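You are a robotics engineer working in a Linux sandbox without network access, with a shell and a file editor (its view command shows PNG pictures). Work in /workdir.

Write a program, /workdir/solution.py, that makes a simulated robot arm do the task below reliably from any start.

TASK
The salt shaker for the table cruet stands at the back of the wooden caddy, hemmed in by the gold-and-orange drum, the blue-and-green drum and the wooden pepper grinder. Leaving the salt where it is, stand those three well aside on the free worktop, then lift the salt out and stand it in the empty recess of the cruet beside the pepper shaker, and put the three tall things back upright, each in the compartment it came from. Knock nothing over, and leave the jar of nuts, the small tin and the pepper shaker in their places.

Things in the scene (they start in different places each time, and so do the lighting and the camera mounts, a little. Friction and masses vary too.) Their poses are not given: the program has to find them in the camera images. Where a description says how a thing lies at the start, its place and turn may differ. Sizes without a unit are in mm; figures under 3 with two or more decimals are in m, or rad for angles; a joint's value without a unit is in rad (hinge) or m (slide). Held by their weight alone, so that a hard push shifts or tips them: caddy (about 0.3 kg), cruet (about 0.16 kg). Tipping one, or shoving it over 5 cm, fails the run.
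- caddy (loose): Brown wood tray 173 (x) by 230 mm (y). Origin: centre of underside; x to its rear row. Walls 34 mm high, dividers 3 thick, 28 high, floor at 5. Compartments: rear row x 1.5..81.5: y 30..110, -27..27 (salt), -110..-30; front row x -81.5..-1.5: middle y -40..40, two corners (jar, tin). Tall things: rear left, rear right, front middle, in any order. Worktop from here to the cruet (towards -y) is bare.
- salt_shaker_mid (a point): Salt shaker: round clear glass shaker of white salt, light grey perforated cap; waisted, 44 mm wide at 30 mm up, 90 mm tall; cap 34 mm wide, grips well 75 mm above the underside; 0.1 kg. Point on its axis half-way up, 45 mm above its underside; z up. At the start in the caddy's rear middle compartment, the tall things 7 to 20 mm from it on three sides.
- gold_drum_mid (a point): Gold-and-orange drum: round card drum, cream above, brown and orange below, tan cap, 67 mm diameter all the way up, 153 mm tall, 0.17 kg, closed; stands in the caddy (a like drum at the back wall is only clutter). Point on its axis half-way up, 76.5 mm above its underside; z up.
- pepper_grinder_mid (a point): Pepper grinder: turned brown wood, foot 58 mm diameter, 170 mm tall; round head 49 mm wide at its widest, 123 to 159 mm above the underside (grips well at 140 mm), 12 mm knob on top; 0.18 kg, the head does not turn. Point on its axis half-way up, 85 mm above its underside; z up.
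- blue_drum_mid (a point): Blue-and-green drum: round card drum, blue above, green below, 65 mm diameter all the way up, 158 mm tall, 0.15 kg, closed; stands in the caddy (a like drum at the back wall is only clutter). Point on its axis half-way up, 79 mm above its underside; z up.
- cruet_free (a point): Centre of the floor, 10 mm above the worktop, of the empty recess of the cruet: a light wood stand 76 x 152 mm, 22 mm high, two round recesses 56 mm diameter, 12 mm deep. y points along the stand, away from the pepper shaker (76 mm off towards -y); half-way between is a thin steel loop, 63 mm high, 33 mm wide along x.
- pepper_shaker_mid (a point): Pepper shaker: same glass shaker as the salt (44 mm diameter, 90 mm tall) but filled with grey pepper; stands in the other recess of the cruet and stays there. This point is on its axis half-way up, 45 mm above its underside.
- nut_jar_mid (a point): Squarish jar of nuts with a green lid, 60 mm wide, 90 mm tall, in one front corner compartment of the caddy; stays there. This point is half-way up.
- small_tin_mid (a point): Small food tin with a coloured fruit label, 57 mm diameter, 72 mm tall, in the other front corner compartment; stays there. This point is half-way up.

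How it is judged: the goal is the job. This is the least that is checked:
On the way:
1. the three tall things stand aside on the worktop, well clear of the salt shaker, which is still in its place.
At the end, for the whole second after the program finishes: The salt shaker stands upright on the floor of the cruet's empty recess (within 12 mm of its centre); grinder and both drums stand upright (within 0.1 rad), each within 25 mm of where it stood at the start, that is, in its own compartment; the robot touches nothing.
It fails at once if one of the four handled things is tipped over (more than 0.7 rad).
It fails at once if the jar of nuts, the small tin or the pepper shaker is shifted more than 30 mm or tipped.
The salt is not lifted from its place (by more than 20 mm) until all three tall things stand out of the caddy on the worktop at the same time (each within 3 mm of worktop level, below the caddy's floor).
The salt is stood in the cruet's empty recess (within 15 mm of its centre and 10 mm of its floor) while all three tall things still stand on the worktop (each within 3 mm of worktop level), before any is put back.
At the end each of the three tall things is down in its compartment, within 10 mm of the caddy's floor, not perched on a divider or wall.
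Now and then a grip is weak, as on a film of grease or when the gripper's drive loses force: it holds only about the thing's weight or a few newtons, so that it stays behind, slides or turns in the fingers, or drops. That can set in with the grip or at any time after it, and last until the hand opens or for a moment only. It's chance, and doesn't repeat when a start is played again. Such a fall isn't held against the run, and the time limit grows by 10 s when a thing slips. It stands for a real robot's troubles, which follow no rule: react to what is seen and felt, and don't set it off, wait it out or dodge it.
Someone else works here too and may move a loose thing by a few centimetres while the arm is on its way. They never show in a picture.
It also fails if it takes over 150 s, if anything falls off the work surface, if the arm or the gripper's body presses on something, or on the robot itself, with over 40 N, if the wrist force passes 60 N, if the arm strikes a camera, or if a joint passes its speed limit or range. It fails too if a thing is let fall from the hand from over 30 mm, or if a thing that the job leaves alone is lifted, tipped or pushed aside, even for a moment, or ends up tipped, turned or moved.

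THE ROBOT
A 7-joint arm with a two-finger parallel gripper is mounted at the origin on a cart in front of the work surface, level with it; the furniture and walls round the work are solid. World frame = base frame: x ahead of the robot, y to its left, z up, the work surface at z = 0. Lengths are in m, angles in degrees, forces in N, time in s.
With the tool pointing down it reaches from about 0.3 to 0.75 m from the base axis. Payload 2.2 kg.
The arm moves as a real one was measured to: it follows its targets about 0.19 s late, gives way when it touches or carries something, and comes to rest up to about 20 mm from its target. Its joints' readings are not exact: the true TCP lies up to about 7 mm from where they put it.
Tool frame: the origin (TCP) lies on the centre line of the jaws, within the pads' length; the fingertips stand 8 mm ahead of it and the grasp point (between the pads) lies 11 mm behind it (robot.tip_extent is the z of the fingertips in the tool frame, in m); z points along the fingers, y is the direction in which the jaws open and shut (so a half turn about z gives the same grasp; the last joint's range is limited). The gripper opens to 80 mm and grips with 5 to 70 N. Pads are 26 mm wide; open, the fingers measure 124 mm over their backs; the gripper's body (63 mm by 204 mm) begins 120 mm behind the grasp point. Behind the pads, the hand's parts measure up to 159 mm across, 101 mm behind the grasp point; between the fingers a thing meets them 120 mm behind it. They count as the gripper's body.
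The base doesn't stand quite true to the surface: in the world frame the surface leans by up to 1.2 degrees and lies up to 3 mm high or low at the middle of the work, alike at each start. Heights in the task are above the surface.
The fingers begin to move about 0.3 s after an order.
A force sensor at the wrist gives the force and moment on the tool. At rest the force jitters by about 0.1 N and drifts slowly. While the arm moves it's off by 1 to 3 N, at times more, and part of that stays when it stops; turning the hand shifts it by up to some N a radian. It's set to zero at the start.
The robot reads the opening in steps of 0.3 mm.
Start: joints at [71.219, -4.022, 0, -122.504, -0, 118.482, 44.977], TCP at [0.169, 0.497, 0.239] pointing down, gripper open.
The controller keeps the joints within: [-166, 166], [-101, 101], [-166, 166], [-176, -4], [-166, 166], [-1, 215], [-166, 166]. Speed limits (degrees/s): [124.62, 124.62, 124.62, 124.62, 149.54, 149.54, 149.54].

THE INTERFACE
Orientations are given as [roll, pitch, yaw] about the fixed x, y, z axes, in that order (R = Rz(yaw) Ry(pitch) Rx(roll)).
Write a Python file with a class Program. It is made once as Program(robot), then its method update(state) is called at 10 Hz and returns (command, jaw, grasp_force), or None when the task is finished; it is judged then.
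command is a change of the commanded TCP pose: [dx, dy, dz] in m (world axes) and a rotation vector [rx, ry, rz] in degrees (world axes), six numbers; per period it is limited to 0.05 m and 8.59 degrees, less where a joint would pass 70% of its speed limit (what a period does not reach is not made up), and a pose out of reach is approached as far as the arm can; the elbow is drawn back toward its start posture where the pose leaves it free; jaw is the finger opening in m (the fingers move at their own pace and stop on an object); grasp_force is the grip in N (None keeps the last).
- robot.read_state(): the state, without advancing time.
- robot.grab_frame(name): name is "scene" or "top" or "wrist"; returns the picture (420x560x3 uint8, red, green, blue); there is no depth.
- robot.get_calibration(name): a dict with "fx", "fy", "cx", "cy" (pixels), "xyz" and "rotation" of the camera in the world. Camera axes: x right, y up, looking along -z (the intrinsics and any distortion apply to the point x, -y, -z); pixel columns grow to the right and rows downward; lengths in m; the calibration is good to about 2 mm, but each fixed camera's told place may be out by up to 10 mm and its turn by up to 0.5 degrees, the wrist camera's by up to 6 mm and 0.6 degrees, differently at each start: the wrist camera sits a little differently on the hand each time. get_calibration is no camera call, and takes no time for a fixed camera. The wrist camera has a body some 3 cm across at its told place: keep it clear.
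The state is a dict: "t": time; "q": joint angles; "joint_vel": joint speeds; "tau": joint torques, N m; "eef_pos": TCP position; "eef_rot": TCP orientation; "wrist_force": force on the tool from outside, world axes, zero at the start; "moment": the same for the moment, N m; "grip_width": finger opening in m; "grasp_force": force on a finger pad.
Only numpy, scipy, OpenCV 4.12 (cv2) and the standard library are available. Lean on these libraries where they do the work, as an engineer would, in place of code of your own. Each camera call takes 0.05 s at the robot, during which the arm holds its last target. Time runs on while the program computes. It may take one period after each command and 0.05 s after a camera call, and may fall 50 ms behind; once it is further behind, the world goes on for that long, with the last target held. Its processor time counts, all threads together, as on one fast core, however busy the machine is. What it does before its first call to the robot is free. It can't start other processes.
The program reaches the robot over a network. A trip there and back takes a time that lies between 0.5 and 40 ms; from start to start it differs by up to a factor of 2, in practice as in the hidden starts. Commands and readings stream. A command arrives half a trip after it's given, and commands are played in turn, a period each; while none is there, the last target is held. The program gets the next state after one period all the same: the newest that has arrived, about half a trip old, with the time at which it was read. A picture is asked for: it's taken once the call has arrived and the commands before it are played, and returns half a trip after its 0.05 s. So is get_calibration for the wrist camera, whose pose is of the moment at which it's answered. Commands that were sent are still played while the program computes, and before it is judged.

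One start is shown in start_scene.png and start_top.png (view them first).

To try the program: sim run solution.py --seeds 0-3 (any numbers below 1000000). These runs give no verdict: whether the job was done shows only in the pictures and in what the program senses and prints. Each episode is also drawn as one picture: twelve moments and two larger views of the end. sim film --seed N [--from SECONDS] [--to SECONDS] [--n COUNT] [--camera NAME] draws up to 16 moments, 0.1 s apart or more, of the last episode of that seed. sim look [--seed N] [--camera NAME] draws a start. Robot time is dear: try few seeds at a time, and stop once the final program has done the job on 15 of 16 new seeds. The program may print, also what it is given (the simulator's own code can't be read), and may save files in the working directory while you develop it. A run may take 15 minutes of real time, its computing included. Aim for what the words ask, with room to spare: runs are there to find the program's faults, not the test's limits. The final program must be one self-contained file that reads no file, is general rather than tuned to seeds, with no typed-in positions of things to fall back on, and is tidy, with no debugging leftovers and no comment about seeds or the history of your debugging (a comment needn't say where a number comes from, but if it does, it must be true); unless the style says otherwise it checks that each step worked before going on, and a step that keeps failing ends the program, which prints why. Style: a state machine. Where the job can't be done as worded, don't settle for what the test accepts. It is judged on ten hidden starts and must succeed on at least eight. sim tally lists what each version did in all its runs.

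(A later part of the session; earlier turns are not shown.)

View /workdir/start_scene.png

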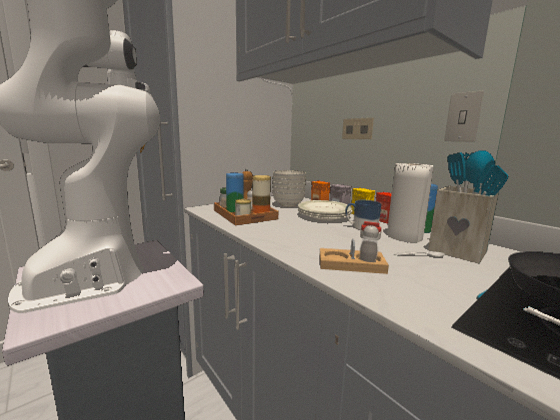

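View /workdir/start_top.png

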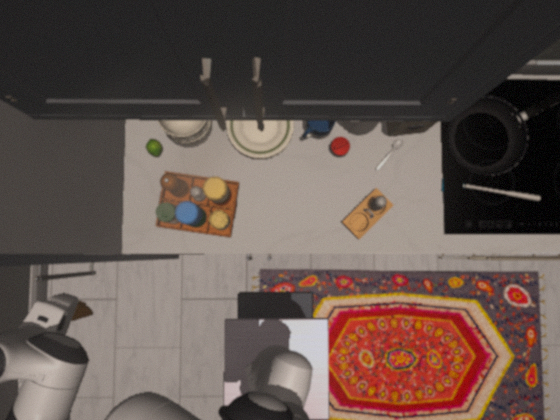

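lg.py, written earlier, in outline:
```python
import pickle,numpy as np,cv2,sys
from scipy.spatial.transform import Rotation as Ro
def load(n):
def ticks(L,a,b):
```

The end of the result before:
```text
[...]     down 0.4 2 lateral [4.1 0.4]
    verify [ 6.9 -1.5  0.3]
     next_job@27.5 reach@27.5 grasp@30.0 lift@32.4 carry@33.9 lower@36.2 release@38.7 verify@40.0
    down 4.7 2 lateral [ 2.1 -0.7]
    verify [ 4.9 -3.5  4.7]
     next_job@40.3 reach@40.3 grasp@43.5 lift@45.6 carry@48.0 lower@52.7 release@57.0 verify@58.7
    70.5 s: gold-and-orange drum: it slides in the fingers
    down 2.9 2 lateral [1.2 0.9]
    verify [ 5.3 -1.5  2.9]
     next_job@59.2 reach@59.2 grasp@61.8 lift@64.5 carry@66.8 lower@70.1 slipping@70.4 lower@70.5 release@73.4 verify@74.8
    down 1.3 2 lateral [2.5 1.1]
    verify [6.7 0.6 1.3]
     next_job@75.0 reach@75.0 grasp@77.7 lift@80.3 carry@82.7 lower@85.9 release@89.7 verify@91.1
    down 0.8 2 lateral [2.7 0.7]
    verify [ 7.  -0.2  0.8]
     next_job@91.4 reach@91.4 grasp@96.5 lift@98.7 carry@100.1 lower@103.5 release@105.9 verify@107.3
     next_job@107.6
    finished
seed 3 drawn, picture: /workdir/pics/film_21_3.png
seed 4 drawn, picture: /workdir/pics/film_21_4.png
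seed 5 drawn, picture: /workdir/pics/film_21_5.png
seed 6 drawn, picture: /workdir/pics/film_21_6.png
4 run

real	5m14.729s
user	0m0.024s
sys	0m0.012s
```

```bash
cd /workdir; python3 lg.py d9e7 88 97; echo; python3 lg.py 9251 45 47.5; python3 lg.py 9251 62 69 | grep -B1 held | cut -c1-120; python3 lg.py ce7c 68.5 73|grep -B1 held| cut -c1-120;  python3 -c "
from lg import *
sheet(load('9251'),45,70,3,4)"
```

View /workdir/a.png

```text
88.03 lift    [ 417.1 -223.8  196.1] [  3.4   0.2 -47.6] [ 0.6 -0.1  0.2] b [-1.  -2.6  4.9] F [ 0.5  3.5 -2.1] w 62.5 40
88.12 lift    [ 417.1 -223.8  210.1] [  3.9   0.3 -47.6] [ 0.6 -0.4  0.3] b [-2.4 -2.6  4.9] F [ 0.5  3.7 -2.7] w 62.5 40
      held [-0.3  1.6 -0.1]
88.22 lift    [ 417.1 -223.8  219.8] [  3.2   0.4 -42.8] [ 0.5 -0.4  0.4] b [-2.7 -2.6  4.9] F [ 0.1  3.2 -2.3] w 62.5 40
88.39 lift    [ 417.1 -223.8  223.4] [  1.6   0.4 -21. ] [ 0.3 -0.4  0.3] b [-2.3 -2.7  4.9] F [ 0.1  3.1 -0.9] w 62.5 40
88.49 carry   [ 418.5 -220.3  223.4] [ -0.8  -2.9 -10.6] [ 0.2 -0.5  0.2] b [-2.3 -3.   4.9] F [ 0.1  3.  -1.7] w 62.5 40
      held [-0.9  1.  -0.1]
88.59 carry   [ 422.5 -210.5  223.4] [ -5.7 -12.4  -3.6] [ 0.2 -0.5  0.1] b [-2.2 -3.2  4.9] F [ 0.1  3.  -1.6] w 62.5 40
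88.76 carry   [ 428.6 -195.3  223.4] [-11.9 -25.7   0.5] [ 0.1 -0.4 -0.1] b [-1.8 -3.4  4.9] F [ 0.3  2.8 -1.8] w 62.5 40
88.86 carry   [ 436.5 -175.7  223.4] [-19.1 -41.7   0.1] [ 0.2 -0.1 -0.1] b [-1.4 -3.6  4.8] F [-0.5  2.7 -2.2] w 62.5 40
      held [0.8 0.1 0. ]
88.96 carry   [ 445.8 -152.7  223.4] [-25.2 -57.1  -0. ] [ 0.1  0.1 -0.3] b [-1.3 -3.6  4.9] F [-0.4  2.  -2.2] w 62.5 40
89.12 carry   [ 456.1 -127.3  223.4] [-25.1 -60.1   0.1] [-0.3  0.4 -0.4] b [-1.3 -3.6  4.8] F [ 1.1  3.6 -1.5] w 62.5 40
89.22 carry   [ 466.9 -100.4  223.4] [-30.1 -73.    0.2] [-0.4  0.5 -0.4] b [-1.3 -3.6  4.8] F [ 0.1  2.5 -2.4] w 62.5 40
      held [ 1.3 -1.8  0.1]
89.33 carry   [478.  -73.  223.4] [-34.5 -82.5   0.2] [-0.6  0.6 -0.4] b [-1.2 -3.7  4.8] F [ 0.   1.8 -2.3] w 62.5 40
89.49 carry   [488.9 -46.1 223.4] [-32.2 -69.4   0.3] [-0.9  0.5 -0.2] b [-1.1 -3.7  4.8] F [ 1.1  4.  -2.4] w 62.5 40
89.59 carry   [499.2 -20.7 223.4] [-36.6 -75.2   0.8] [-1.   0.4 -0.2] b [-0.9 -3.8  4.8] F [-0.2  3.  -2.6] w 62.5 40
      held [-0.2 -2.4  0.1]
89.69 carry   [508.4   2.3 223.4] [-37.7 -78.1   1.9] [-1.1  0.2 -0.3] b [-0.8 -3.9  4.7] F [ 0.8  2.5 -2.7] w 62.5 40
89.85 carry   [516.4  21.9 223.4] [-29.1 -59.6   3. ] [-0.9 -0.  -0.3] b [-0.6 -3.9  4.6] F [ 1.2  5.2 -1.8] w 62.5 40
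89.95 carry   [522.5  37.1 223.4] [-27.4 -55.2   2.4] [-0.6 -0.1 -0.2] b [-0.4 -4.   4.5] F [ 0.   3.1 -1.4] w 62.5 40
      held [-0.  -0.6  0.1]
90.05 carry   [526.5  46.9 223.4] [-24.1 -46.6   1.5] [-0.4 -0.  -0.1] b [-0.2 -4.1  4.5] F [-0.   3.7 -1.7] w 62.5 40
90.22 carry   [527.9  50.4 223.4] [-14.7 -22.1  -0.7] [-0.3  0.1  0.2] b [ 0.2 -4.2  4.5] F [ 0.6  4.2 -2.2] w 62.5 40
90.32 carry   [527.9  50.4 223.4] [-10.8 -12.1  -2.3] [-0.2  0.2  0.3] b [ 0.7 -4.4  4.8] F [ 0.2  3.8 -2.2] w 62.5 40
      held [ 1.2 -0.1  0.1]
90.42 carry   [527.9  50.4 223.4] [-7.8 -6.3 -3.5] [-0.1  0.3  0.3] b [ 1.5 -4.7  5.5] F [ 0.7  4.  -2.4] w 62.5 40
90.58 carry   [527.9  50.4 223.4] [-5.6 -3.1 -4.8] [-0.1  0.5  0.1] b [ 2.9 -4.5  7.5] F [ 0.2  3.6 -2.1] w 62.5 40
90.68 carry   [529.5  54.5 223.4] [-6.8 -7.4 -4.9] [-0.1  0.6  0. ] b [ 4.1 -3.4  8.7] F [ 0.1  3.4 -2.2] w 62.5 40
      held [ 0.9 -0.1  0.1]
90.85 carry   [533.7  64.9 223.4] [ -9.2 -18.3  -2.9] [-0.1  0.4 -0. ] b [ 4.2 -2.2  8.3] F [ 0.2  3.1 -2. ] w 62.5 40
91.02 carry   [539.   78.3 223.4] [-12.8 -29.1  -0.8] [-0.1  0.2 -0.1] b [ 4.3 -2.   7.8] F [ 0.1  3.2 -2. ] w 62.5 40
91.12 carry   [544.4  91.7 223.4] [-17.  -38.   -0.3] [-0.2  0.2 -0. ] b [ 4.8 -2.2  8. ] F [-0.2  2.8 -2.1] w 62.5 40
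      held [ 0.4 -0.1  0.1]
91.22 carry   [548.5 102.  223.4] [-18.5 -39.4  -0. ] [-0.2  0.1  0. ] b [ 5.2 -2.3  8.1] F [-0.4  3.  -2.2] w 62.5 40
91.38 carry   [550.2 106.1 223.4] [-12.9 -22.7   0. ] [-0.1  0.1  0.2] b [ 5.6 -2.5  8.1] F [ 1.   4.3 -1.9] w 62.5 40
91.48 carry   [550.2 106.1 223.4] [ -9.1 -13.4  -0.6] [0.  0.1 0.2] b [ 6.  -2.6  8.2] F [ 0.3  3.4 -2. ] w 62.5 40
      held [0.7 0.4 0.1]
91.58 carry   [550.2 106.1 223.4] [-5.4 -6.8 -1. ] [0.  0.2 0.2] b [ 6.3 -2.7  8.4] F [ 0.4  4.2 -2. ] w 62.5 40
91.75 carry   [550.2 106.1 223.4] [-1.4 -2.  -1.7] [0.1 0.2 0. ] b [ 6.2 -2.4  9.1] F [ 0.6  3.7 -2.2] w 62.5 40
91.85 lower   [550.4 105.2 223.4] [-0.8 -1.  -2. ] [ 0.1  0.2 -0. ] b [ 6.1 -1.8  9.7] F [ 0.5  3.5 -2.1] w 62.5 40
      held [0.4 0.3 0.1]
92.02 lower   [550.4 105.2 223.4] [ 0.3 -1.6 -1. ] [-0.   0.1 -0.1] b [ 5.8 -0.8  9.4] F [ 0.4  3.4 -2.2] w 62.5 40
92.17 lower   [550.4 105.2 217.4] [ 1.4 -1.3  6.4] [-0.  -0.1 -0. ] b [ 5.1 -0.9  8.8] F [ 0.4  3.3 -2.2] w 62.5 40
92.28 lower   [550.4 105.2 205.4] [ 1.7 -1.  18.8] [-0.  -0.1  0. ] b [ 4.7 -1.   8.7] F [ 0.4  3.4 -2. ] w 62.5 40
      held [0.6 0.1 0.1]
92.38 lower   [550.4 105.2 189.4] [ 1.5 -0.6 34.1] [-0. -0. -0.] b [ 4.6 -0.8  8.8] F [ 0.4  3.4 -1.2] w 62.5 40
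92.60 lower   [550.4 105.2 173.4] [-0.5 -0.5 35.4] [-0.1  0.6 -0.1] b [ 5.4 -0.5  8.7] F [-0.1  3.5 -2.3] w 62.5 40
92.70 lower   [550.4 105.2 159.8] [-0.2 -0.6 41.9] [-0.1  0.6 -0.1] b [ 5.3 -0.4  8.6] F [ 0.9  3.5 -1.1] w 62.5 40
      held [0.4 0.  0.2]
92.80 lower   [550.4 105.2 149.2] [ 0.8 -0.7 42. ] [-0.1  0.3 -0.1] b [ 4.4 -0.3  8.6] F [ 0.2  3.2 -1.2] w 62.5 40
93.04 lower   [550.4 105.2 140.9] [-0.9 -0.5 18.1] [-0.1  0.4 -0. ] b [ 5.3 -0.2  8.6] F [ 0.4  3.4 -3.2] w 62.5 40
93.14 lower   [550.4 105.2 134.5] [-0.9 -0.3 19. ] [-0.   0.4 -0. ] b [ 5.9 -0.2  8.7] F [ 0.6  3.2 -2.2] w 62.5 40
      held [0.5 0.2 0.2]
93.24 lower   [550.4 105.2 129.1] [-0.5 -0.1 19.6] [-0.   0.3 -0. ] b [ 5.5 -0.2  8.7] F [ 0.2  3.6 -2. ] w 62.5 40
93.46 lower   [550.4 105.2 124.3] [-0.7  0.3 11.4] [-0.   0.1  0. ] b [ 5.6 -0.4  8.7] F [ 0.6  3.1 -2.8] w 62.5 40
93.56 lower   [550.4 105.2 120. ] [-0.7  0.4 12.3] [0.  0.1 0. ] b [ 6.  -0.5  8.7] F [ 0.5  3.4 -1.9] w 62.5 40
      held [0.3 0.4 0.1]
93.66 lower   [550.4 105.2 116.3] [-0.7  0.4 12.8] [0. 0. 0.] b [ 6.3 -0.6  8.8] F [ 0.3  3.7 -1.6] w 62.5 40
93.83 lower   [550.4 105.2 113. ] [-0.8  0.1  9.8] [0.  0.1 0. ] b [ 6.3 -0.5  8.7] F [ 0.4  4.  -2.1] w 62.5 40
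93.92 lower   [550.4 105.2 110. ] [-0.6  0.1  9.7] [0.  0.1 0. ] b [ 6.4 -0.5  8.7] F [ 0.3  3.3 -2. ] w 62.5 40
94.03 lower   [550.4 105.2 107. ] [-0.4  0.1  9.9] [0. 0. 0.] b [ 6.5 -0.6  8.7] F [ 0.3  3.5 -2.1] w 62.5 40
94.12 lower   [550.4 105.2 104. ] [-0.4  0.1  9.8] [0. 0. 0.] b [ 6.6 -0.6  8.7] F [ 0.4  3.6 -1.7] w 62.5 40
94.22 lower   [550.4 105.2 101. ] [-0.4  0.1  9.8] [0. 0. 0.] b [ 6.7 -0.6  8.7] F [ 0.8  3.5 -1.9] w 62.5 40
94.33 lower   [550.4 105.2 101. ] [0.8 0.4 9.3] [ 0.  -0.2  0. ] b [ 6.1 -0.8  8.4] F [-0.9  3.5  3. ] w 62.5 40
      held [-0.7  0.4 -0.1]
94.42 release [551.7 105.6 110.2] [0. 0. 0.] [-0.  -0.4  0. ] b [ 6.1 -0.8  8.4] F [-0.9  3.6  3.8] w 62.5 40
94.58 release [551.7 105.6 110.2] [-0.1  0.1 -0.1] [-0.1 -0.4  0. ] b [ 6.1 -0.8  8.4] F [-0.7  3.8  4.8] w 62.5 40
94.68 release [551.7 105.6 110.2] [0.4 0.1 0.3] [-0.1 -0.4  0. ] b [ 6.1 -0.8  8.4] F [-0.   3.4 -2.4] w 62.5 40
94.78 release [551.7 105.6 110.2] [ 2.3 -0.2  1.9] [-0.  -0.6 -0. ] b [ 6.1 -0.8  8.4] F [ 0.5  3.3 -2.2] w 62.5 40
94.88 release [551.7 105.6 110.2] [ 4.1 -0.5  3.3] [-0.  -0.8 -0.1] b [ 6.1 -0.8  8.4] F [ 0.3  3.5 -0.7] w 67.3 0
94.98 release [551.7 105.6 110.2] [ 5.9 -0.4  5.1] [-0.  -1.  -0.1] b [ 6.1 -0.8  8.4] F [ 0.3  3.4 -0.4] w 76.3 0
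95.08 release [551.7 105.6 114.3] [ 6.8 -0.1  2.1] [-0.  -1.1 -0.1] b [ 2.3 -0.6  4.9] F [ 0.3  3.3 -0.3] w 79.5 0
95.18 release [551.7 105.6 125. ] [ 7.  -0.  -8.3] [-0.  -1.2 -0.1] b [ 0.7 -0.6  3.6] F [ 0.3  3.3 -0.4] w 79.9 0
95.28 release [551.7 105.6 140.2] [  6.2  -0.1 -23.8] [-0.1 -1.  -0.1] b [ 0.4 -0.6  3.5] F [0.5 3.2 0. ] w 79.9 0
95.38 release [551.7 105.6 157.6] [  4.1  -0.6 -40.8] [-0.2 -0.6 -0.1] b [ 0.2 -0.3  3.4] F [ 0.4  3.1 -1.3] w 79.9 0
95.48 release [551.7 105.6 175. ] [  3.2  -0.8 -51.9] [-0.3 -0.4 -0.3] b [-1.  -0.   3.4] F [ 0.1  3.2 -1. ] w 79.9 0
95.58 release [551.7 105.6 190.2] [  3.7  -0.8 -53.8] [-0.4 -0.3 -0.3] b [-2.3  0.1  3.4] F [ 0.1  3.6 -0.1] w 79.9 0
95.68 release [551.7 105.6 200.9] [  4.3  -0.5 -46.5] [-0.3 -0.3 -0.3] b [-3.3  0.1  3.4] F [ 0.5  3.1 -0.6] w 79.9 0
95.78 release [551.7 105.6 205. ] [  3.9  -0.3 -31.2] [-0.3 -0.3 -0.2] b [-3.9  0.1  3.4] F [ 0.5  2.9 -0.1] w 79.9 0
95.88 verify  [551.7 105.6 205. ] [  2.6  -0.3 -13.9] [-0.3 -0.4 -0.2] b [-4.1  0.2  3.3] F [ 1.   3.1 -0.1] w 79.9 0
95.98 verify  [551.7 105.6 205. ] [ 0.9 -0.4 -1.4] [-0.2 -0.5 -0.1] b [-3.8  0.4  3.3] F [1.  3.8 0.2] w 79.9 0
96.08 verify  [551.7 105.6 205. ] [-1.  -0.4  4.4] [-0.1 -0.5 -0.1] b [-3.1  0.4  3. ] F [0.3 3.2 0.4] w 79.9 0
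96.18 next_job [551.7 105.6 208.1] [-2.8 -0.4  1.1] [-0.1 -0.2 -0. ] b [-2.   0.5  2.6] F [0.8 3.5 0. ] w 79.9 0
96.35 next_job [551.7 105.6 215.6] [ -4.9  -0.9 -10. ] [-0.1  0.5  0. ] b [-0.2  0.9  2.7] F [ 0.5  3.3 -0.4] w 79.9 0
96.45 next_job [551.7 105.6 224.4] [ -5.2  -1.1 -20.4] [-0.1  0.6  0. ] b [1.  1.3 3.1] F [ 0.7  3.5 -0.9] w 79.9 0
96.55 next_job [551.7 105.6 231.9] [ -3.4  -0.8 -25.8] [-0.1  0.4  0. ] b [0.9 1.3 3.2] F [-0.3  3.6 -1.3] w 79.9 0
96.65 next_job [551.7 105.6 235. ] [  0.2  -0.1 -22. ] [-0. -0.  0.] b [-0.4  1.   3.2] F [ 0.8  3.6 -0.7] w 79.9 0
96.75 done    [551.7 105.6 235. ] [  2.5   0.4 -12.6] [ 0.  -0.2 -0. ] b [-0.4  1.   3.2] F [ 0.7  3.3 -0.8] w 79.9 0

45.06 grasp   [518.4 239.5  68.4] [3.9 2.2 4.4] [ 0.3 -0.6  0. ] b [6.5 1.4 6.7] F [ 1.5 -0.9  0.1] w 53.1 0
45.16 grasp   [518.4 239.5  68.4] [4.  2.  4.4] [ 0.3 -0.6  0. ] b [6.5 1.4 6.7] F [ 1.4 -0.8  0.3] w 43.8 0
45.26 grasp   [518.4 239.5  68.4] [4.1 1.9 4.4] [ 0.2 -0.6  0. ] b [6.5 1.4 6.7] F [ 1.4 -1.   0.4] w 34.1 0
45.36 grasp   [518.4 239.5  68.4] [4.2 1.8 4.5] [ 0.2 -0.6  0. ] b [6.5 1.4 6.7] F [ 1.4 -0.7 -0.4] w 30.3 40
      held [  8.3   1.5 -55.2]
45.46 lift    [519.  239.7  69.7] [3.7 1.5 3.2] [ 0.2 -0.6  0. ] b [3.1 0.2 4. ] F [ 1.4 -0.6 -0.3] w 30.3 40
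      held [-0.2 -0.1  0.6]
45.62 lift    [520.2 240.2  72.8] [2.4 1.1 0.1] [ 0.2 -0.6  0. ] b [ 2.2 -0.2  2.9] F [ 1.4 -0.7  0.1] w 30.3 40
45.79 lift    [521.6 240.8  76.4] [ 0.6  0.3 -3.9] [ 0.1 -0.6  0. ] b [ 2.5 -0.1  3.1] F [ 1.8 -0.5  4.7] w 30.3 40
45.89 lift    [522.8 241.3  79.5] [-0.3 -0.1 -6.7] [ 0.1 -0.6  0.1] b [ 2.  -0.4  3.2] F [ 1.8 -0.5  0.2] w 30.3 40
      held [ 0.4 -0.4 -0.4]
45.99 lift    [523.3 241.5  80.8] [-0.7 -0.7 -7.6] [ 0.  -0.5  0. ] b [ 1.  -0.5  3.3] F [ 1.4 -0.7 -1.3] w 30.3 40
46.16 lift    [523.3 241.5  83.1] [ 1.5 -0.6 -6.9] [-0.1 -0.4 -0.1] b [ 0.1 -0.3  3.7] F [ 1.8 -0.8 -0.9] w 30.3 40
46.26 lift    [523.3 241.5  89.5] [  2.3  -0.1 -11.4] [-0.2 -0.4 -0.2] b [-0.4 -0.3  4.1] F [ 1.6 -1.2 -0.8] w 30.3 40
      held [ 1.1 -0.6 -0.3]
46.36 lift    [523.3 241.5  99.4] [  1.6   0.2 -20.2] [-0.2 -0.2 -0.3] b [-0.3 -0.5  4.1] F [ 1.7 -1.  -1.2] w 30.3 40
46.52 lift    [523.3 241.5 112.3] [ -0.3   0.1 -29.3] [-0.2  0.1 -0.2] b [ 0.4 -0.5  4.3] F [ 1.4 -0.6 -1.1] w 30.3 40
46.62 lift    [523.3 241.5 127.3] [ -0.1  -0.1 -39.5] [-0.2  0.1 -0.2] b [ 0.1 -0.3  4.4] F [ 1.4 -0.7 -2. ] w 30.3 40
      held [14.6  2.9 15.3]
46.73 slipping [524.7 241.3  96.5] [0. 0. 0.] [-0.2  0.  -0.2] b [-0.2 -0.4  4.2] F [ 1.4 -0.6 -1.6] w 30.3 40
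46.89 lower   [523.4 241.5  96.5] [ 3.9 -0.4 21.6] [-0.2 -0.2 -0.2] b [-1.6 -0.3 -8.7] F [ 1.8 -0.8 -0.3] w 30.3 40
46.99 lower   [523.4 241.5  96.5] [ 4.2 -0.3 26.1] [-0.  -0.5 -0.2] b [ -2.2  -0.2 -16.6] F [ 2.2 -0.8  2.3] w 30.3 40
47.09 lower   [523.4 241.5  96.5] [-0.5 -1.5 12.4] [-0.1 -0.  -0.1] b [  0.1   0.5 -11.5] F [ 1.6 -1.1  0.3] w 30.3 40
      held [-12.8  -3.4 -14.8]
47.19 lower   [523.4 241.5  96.5] [-6.2 -2.4 -7.6] [-0.1  0.7  0.1] b [ 3.4  1.4 -1.4] F [ 1.8 -1.5 -2.9] w 30.3 40
47.36 lower   [523.4 241.5  96.5] [ -6.1  -3.1 -20.3] [-0.2  1.1  0. ] b [3.9 2.3 4. ] F [ 1.5 -0.7 -2.3] w 30.3 40
47.46 lower   [523.4 241.5  96.5] [ -2.4  -1.4 -16.3] [0.  0.7 0. ] b [2.4 1.8 3. ] F [ 2.  -0.8 -1.7] w 30.3 40
      held [-1.   0.8 -0.8]
62.45 lower   [ 478.6 -250.4  256.9] [-0.8  4.6 -4.5] [0.7 0.2 0.3] b [ 3.5 -4.   7.6] F [ 2.  -1.7 -0.9] w 28.7 40
      held [ 2.3  0.3 -2.5]
--
62.81 lower   [ 478.6 -250.4  250.9] [0.9 0.4 5.8] [ 0.1 -0.1  0.1] b [ 2.7 -3.8  7.3] F [ 2.3 -2.1 -0.9] w 28.7 40
      held [ 0.8 -0.2  0.3]
--
63.23 lower   [ 478.6 -250.4  206.9] [-0.   0.6 41.7] [ 0.2  0.5 -0.1] b [ 2.9 -4.5  7.4] F [ 2.2 -1.9  0.2] w 28.7 40
      held [ 1.5 -0.3 -1.6]
--
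63.58 lower   [ 478.6 -250.4  158.9] [-0.3 -0.4 43.9] [ 0.1  0.3 -0. ] b [ 3.  -4.2  7.4] F [ 2.2 -2.5 -1.2] w 28.7 40
      held [ 1.2 -0.5 -0.5]
--
64.00 lower   [ 478.6 -250.4  118. ] [-1.3  0.6 34.6] [ 0.   0.2 -0. ] b [ 3.7 -4.7  7.5] F [ 2.6 -2.  -0.3] w 28.7 40
      held [ 0.1 -0.4  1.1]
--
64.37 lower   [ 478.6 -250.4   97.5] [-1.8  0.7 18.3] [-0.   0.2  0. ] b [ 5.  -5.2  7.5] F [ 2.1 -1.8 -1.3] w 28.7 40
      held [ 2.1 -0.  -3.3]
--
64.73 lower   [ 478.6 -250.4   84.6] [-0.2  0.3 12.1] [-0.  0.  0.] b [ 4.9 -5.3  7.6] F [ 2.  -2.1 -0.8] w 28.7 40
      held [ 0.6 -0.3  0.1]
--
65.30 lower   [ 478.6 -250.4   72.3] [ 0.8 -0.4  9.6] [-0.1 -0.2  0. ] b [ 4.7 -5.1  7. ] F [ 1.2 -1.9  2.6] w 28.7 40
      held [ 1.5  0.4 -3.9]
--
65.57 back_off [ 480.2 -251.3   97.2] [  0.1  -0.1 -15.6] [-0.2 -0.4  0. ] b [ 5.1 -5.4  7.4] F [ 1.1 -1.4  6. ] w 28.7 
      held [-0.2  0.2 -1.2]
--
65.93 back_off [ 480.2 -251.3  149.5] [  5.7  -4.3 -49.2] [-0.5 -0.4 -0.2] b [ 0.4 -1.9  7.3] F [ 2.3 -1.7 -1.4] w 28.7 
      held [-1.3 -1.3  3.9]
--
66.40 lower   [ 478.6 -250.4  112.4] [ 8.1 -6.1 23.2] [-0.7 -0.7  0. ] b [  1.4  -3.1 -18.2] F [ 2.5 -2.5  1.5] w 28.7 4
      held [ 1.8 -0.3  0.4]
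--
66.77 lower   [ 478.6 -250.4  112.4] [ -5.9   0.1 -26.8] [0.7 1.8 0.1] b [ 6.4 -3.   6.1] F [ 1.9 -2.1 -2. ] w 28.7 40
      held [ 1.6  0.4 -1.7]
--
67.12 lower   [ 478.6 -250.4  112.4] [ 6.7 -2.1  2.1] [-0.4 -1.   0.4] b [ 0.2 -1.2  3.3] F [ 2.  -2.  -0.2] w 28.7 40
      held [0.1 0.5 0.5]
--
67.49 lower   [ 478.6 -250.4  112.4] [-3.1  0.3 -4. ] [0.1 0.3 0.1] b [ 4.  -1.9  7. ] F [ 2.7 -2.2 -0.9] w 28.7 40
      held [ 1.8  1.1 -3.8]
--
67.85 lower   [ 478.6 -250.4   94. ] [ 2.3 -0.5 20.1] [-0.1 -0.4  0.1] b [ 1.6 -1.3  5.1] F [ 2.5 -2.2  0.1] w 28.7 40
      held [-0.1 -0.4  1.8]
--
68.22 lower   [ 478.6 -250.4   80.9] [-4.2  3.3 10.5] [ 0.5  0.5 -0. ] b [ 5.4 -4.1  5.3] F [ 2.1 -2.1 -1. ] w 28.7 40
      held [0.3 0.1 1.2]
--
68.58 lower   [ 478.6 -250.4   74.6] [0.4 1.6 7.3] [ 0.3 -0.3 -0.1] b [ 4.8 -5.2  5.4] F [ 0.9 -1.4  3.4] w 28.7 40
      held [-0.3  0.3  0.5]
--
68.84 back_off [ 479.5 -249.2   97.3] [  0.2  -0.3 -15.5] [ 0.  -0.4 -0.1] b [ 4.9 -4.4  5.5] F [ 1.7 -1.3  3.7] w 28.7 
      held [-2.1 -0.   4.6]
68.55 carry   [516.1 232.7 302.1] [-4.4 -8.5 -1.1] [0.  0.2 0.2] b [ 1.3 -5.   5.7] F [ 2.  -0.3 -2. ] w 64.1 40
      held [0.4 0.6 0.1]
--
69.04 carry   [519.5 243.4 302.1] [ -2.8 -16.2  -0.2] [0.1 0.  5.9] b [ 0.8 -0.8  6.2] F [ 1.4 -1.1 -1.4] w 64.1 40
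      held [0.1 0.1 0. ]
--
69.41 carry   [529.8 276.  302.1] [-12.3 -33.7   0.6] [-0.1  0.  17.1] b [ 1.1 -0.7  6. ] F [ 1.3 -2.1 -1.9] w 64.1 40
      held [-0.6 -0.6  0.1]
--
69.78 carry   [533.2 286.7 302.1] [-5.7 -9.4 -1.9] [ 0.1 -0.4  6.3] b [ 1.2 -0.7  6.1] F [ 2.1 -1.4 -1.3] w 64.1 40
      held [ 1.4 -0.1  0.2]
--
70.14 lower   [534.7 287.  302.1] [-5.4 -2.7 -6.7] [-0.1  0.8  0.3] b [ 3.7  0.1 10.4] F [ 2.  -2.8 -1.3] w 64.1 40
      held [-0.3 -1.5  9.6]
--
70.72 lower   [534.6 287.  298.4] [-2.  -1.8  2. ] [ 0.   0.2 -0.1] b [ 2.  -1.4  7. ] F [ 1.6 -2.8 -1.1] w 64.1 40
      held [ 0.7  1.8 -9.5]
--
71.09 lower   [534.6 287.  264.4] [-0.  -1.9 33.7] [-0.  0. -0.] b [1.7 0.1 6.2] F [ 1.7 -2.7 -0.1] w 64.1 40
      held [ 0.4 -0.4  0. ]
--
71.45 lower   [534.6 287.  216.4] [-0.8 -0.8 40.2] [-0.2  0.5 -0. ] b [2.5 0.6 6.5] F [ 2.  -2.1 -1.5] w 64.1 40
      held [ 0.3 -0.4 -0. ]
--
71.82 lower   [534.6 287.  168.9] [-1.2 -0.8 37.9] [-0.1  0.3  0. ] b [3.2 1.1 6.7] F [ 1.8 -3.1 -1.5] w 64.1 40
      held [-0.3 -0.2 -0.1]
--
72.18 lower   [534.6 287.  140.3] [-2.2 -0.8 21.1] [-0.1  0.1  0. ] b [4.7 1.7 6.9] F [ 1.9 -2.  -1.3] w 64.1 40
      held [-0.  -0.1 -0.1]
--
72.55 lower   [534.6 287.  124.8] [-1.4 -0.2  9.6] [0.  0.1 0. ] b [5.5 1.7 7.3] F [ 2.3 -3.  -1.7] w 64.1 40
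      held [-0.3 -0.  -0.1]
--
72.92 lower   [534.6 287.  114.3] [-0.9  0.1  6.8] [0. 0. 0.] b [6.1 1.7 8. ] F [ 1.8 -2.6 -1.7] w 64.1 40
      held [-0.3 -0.  -0.2]
```

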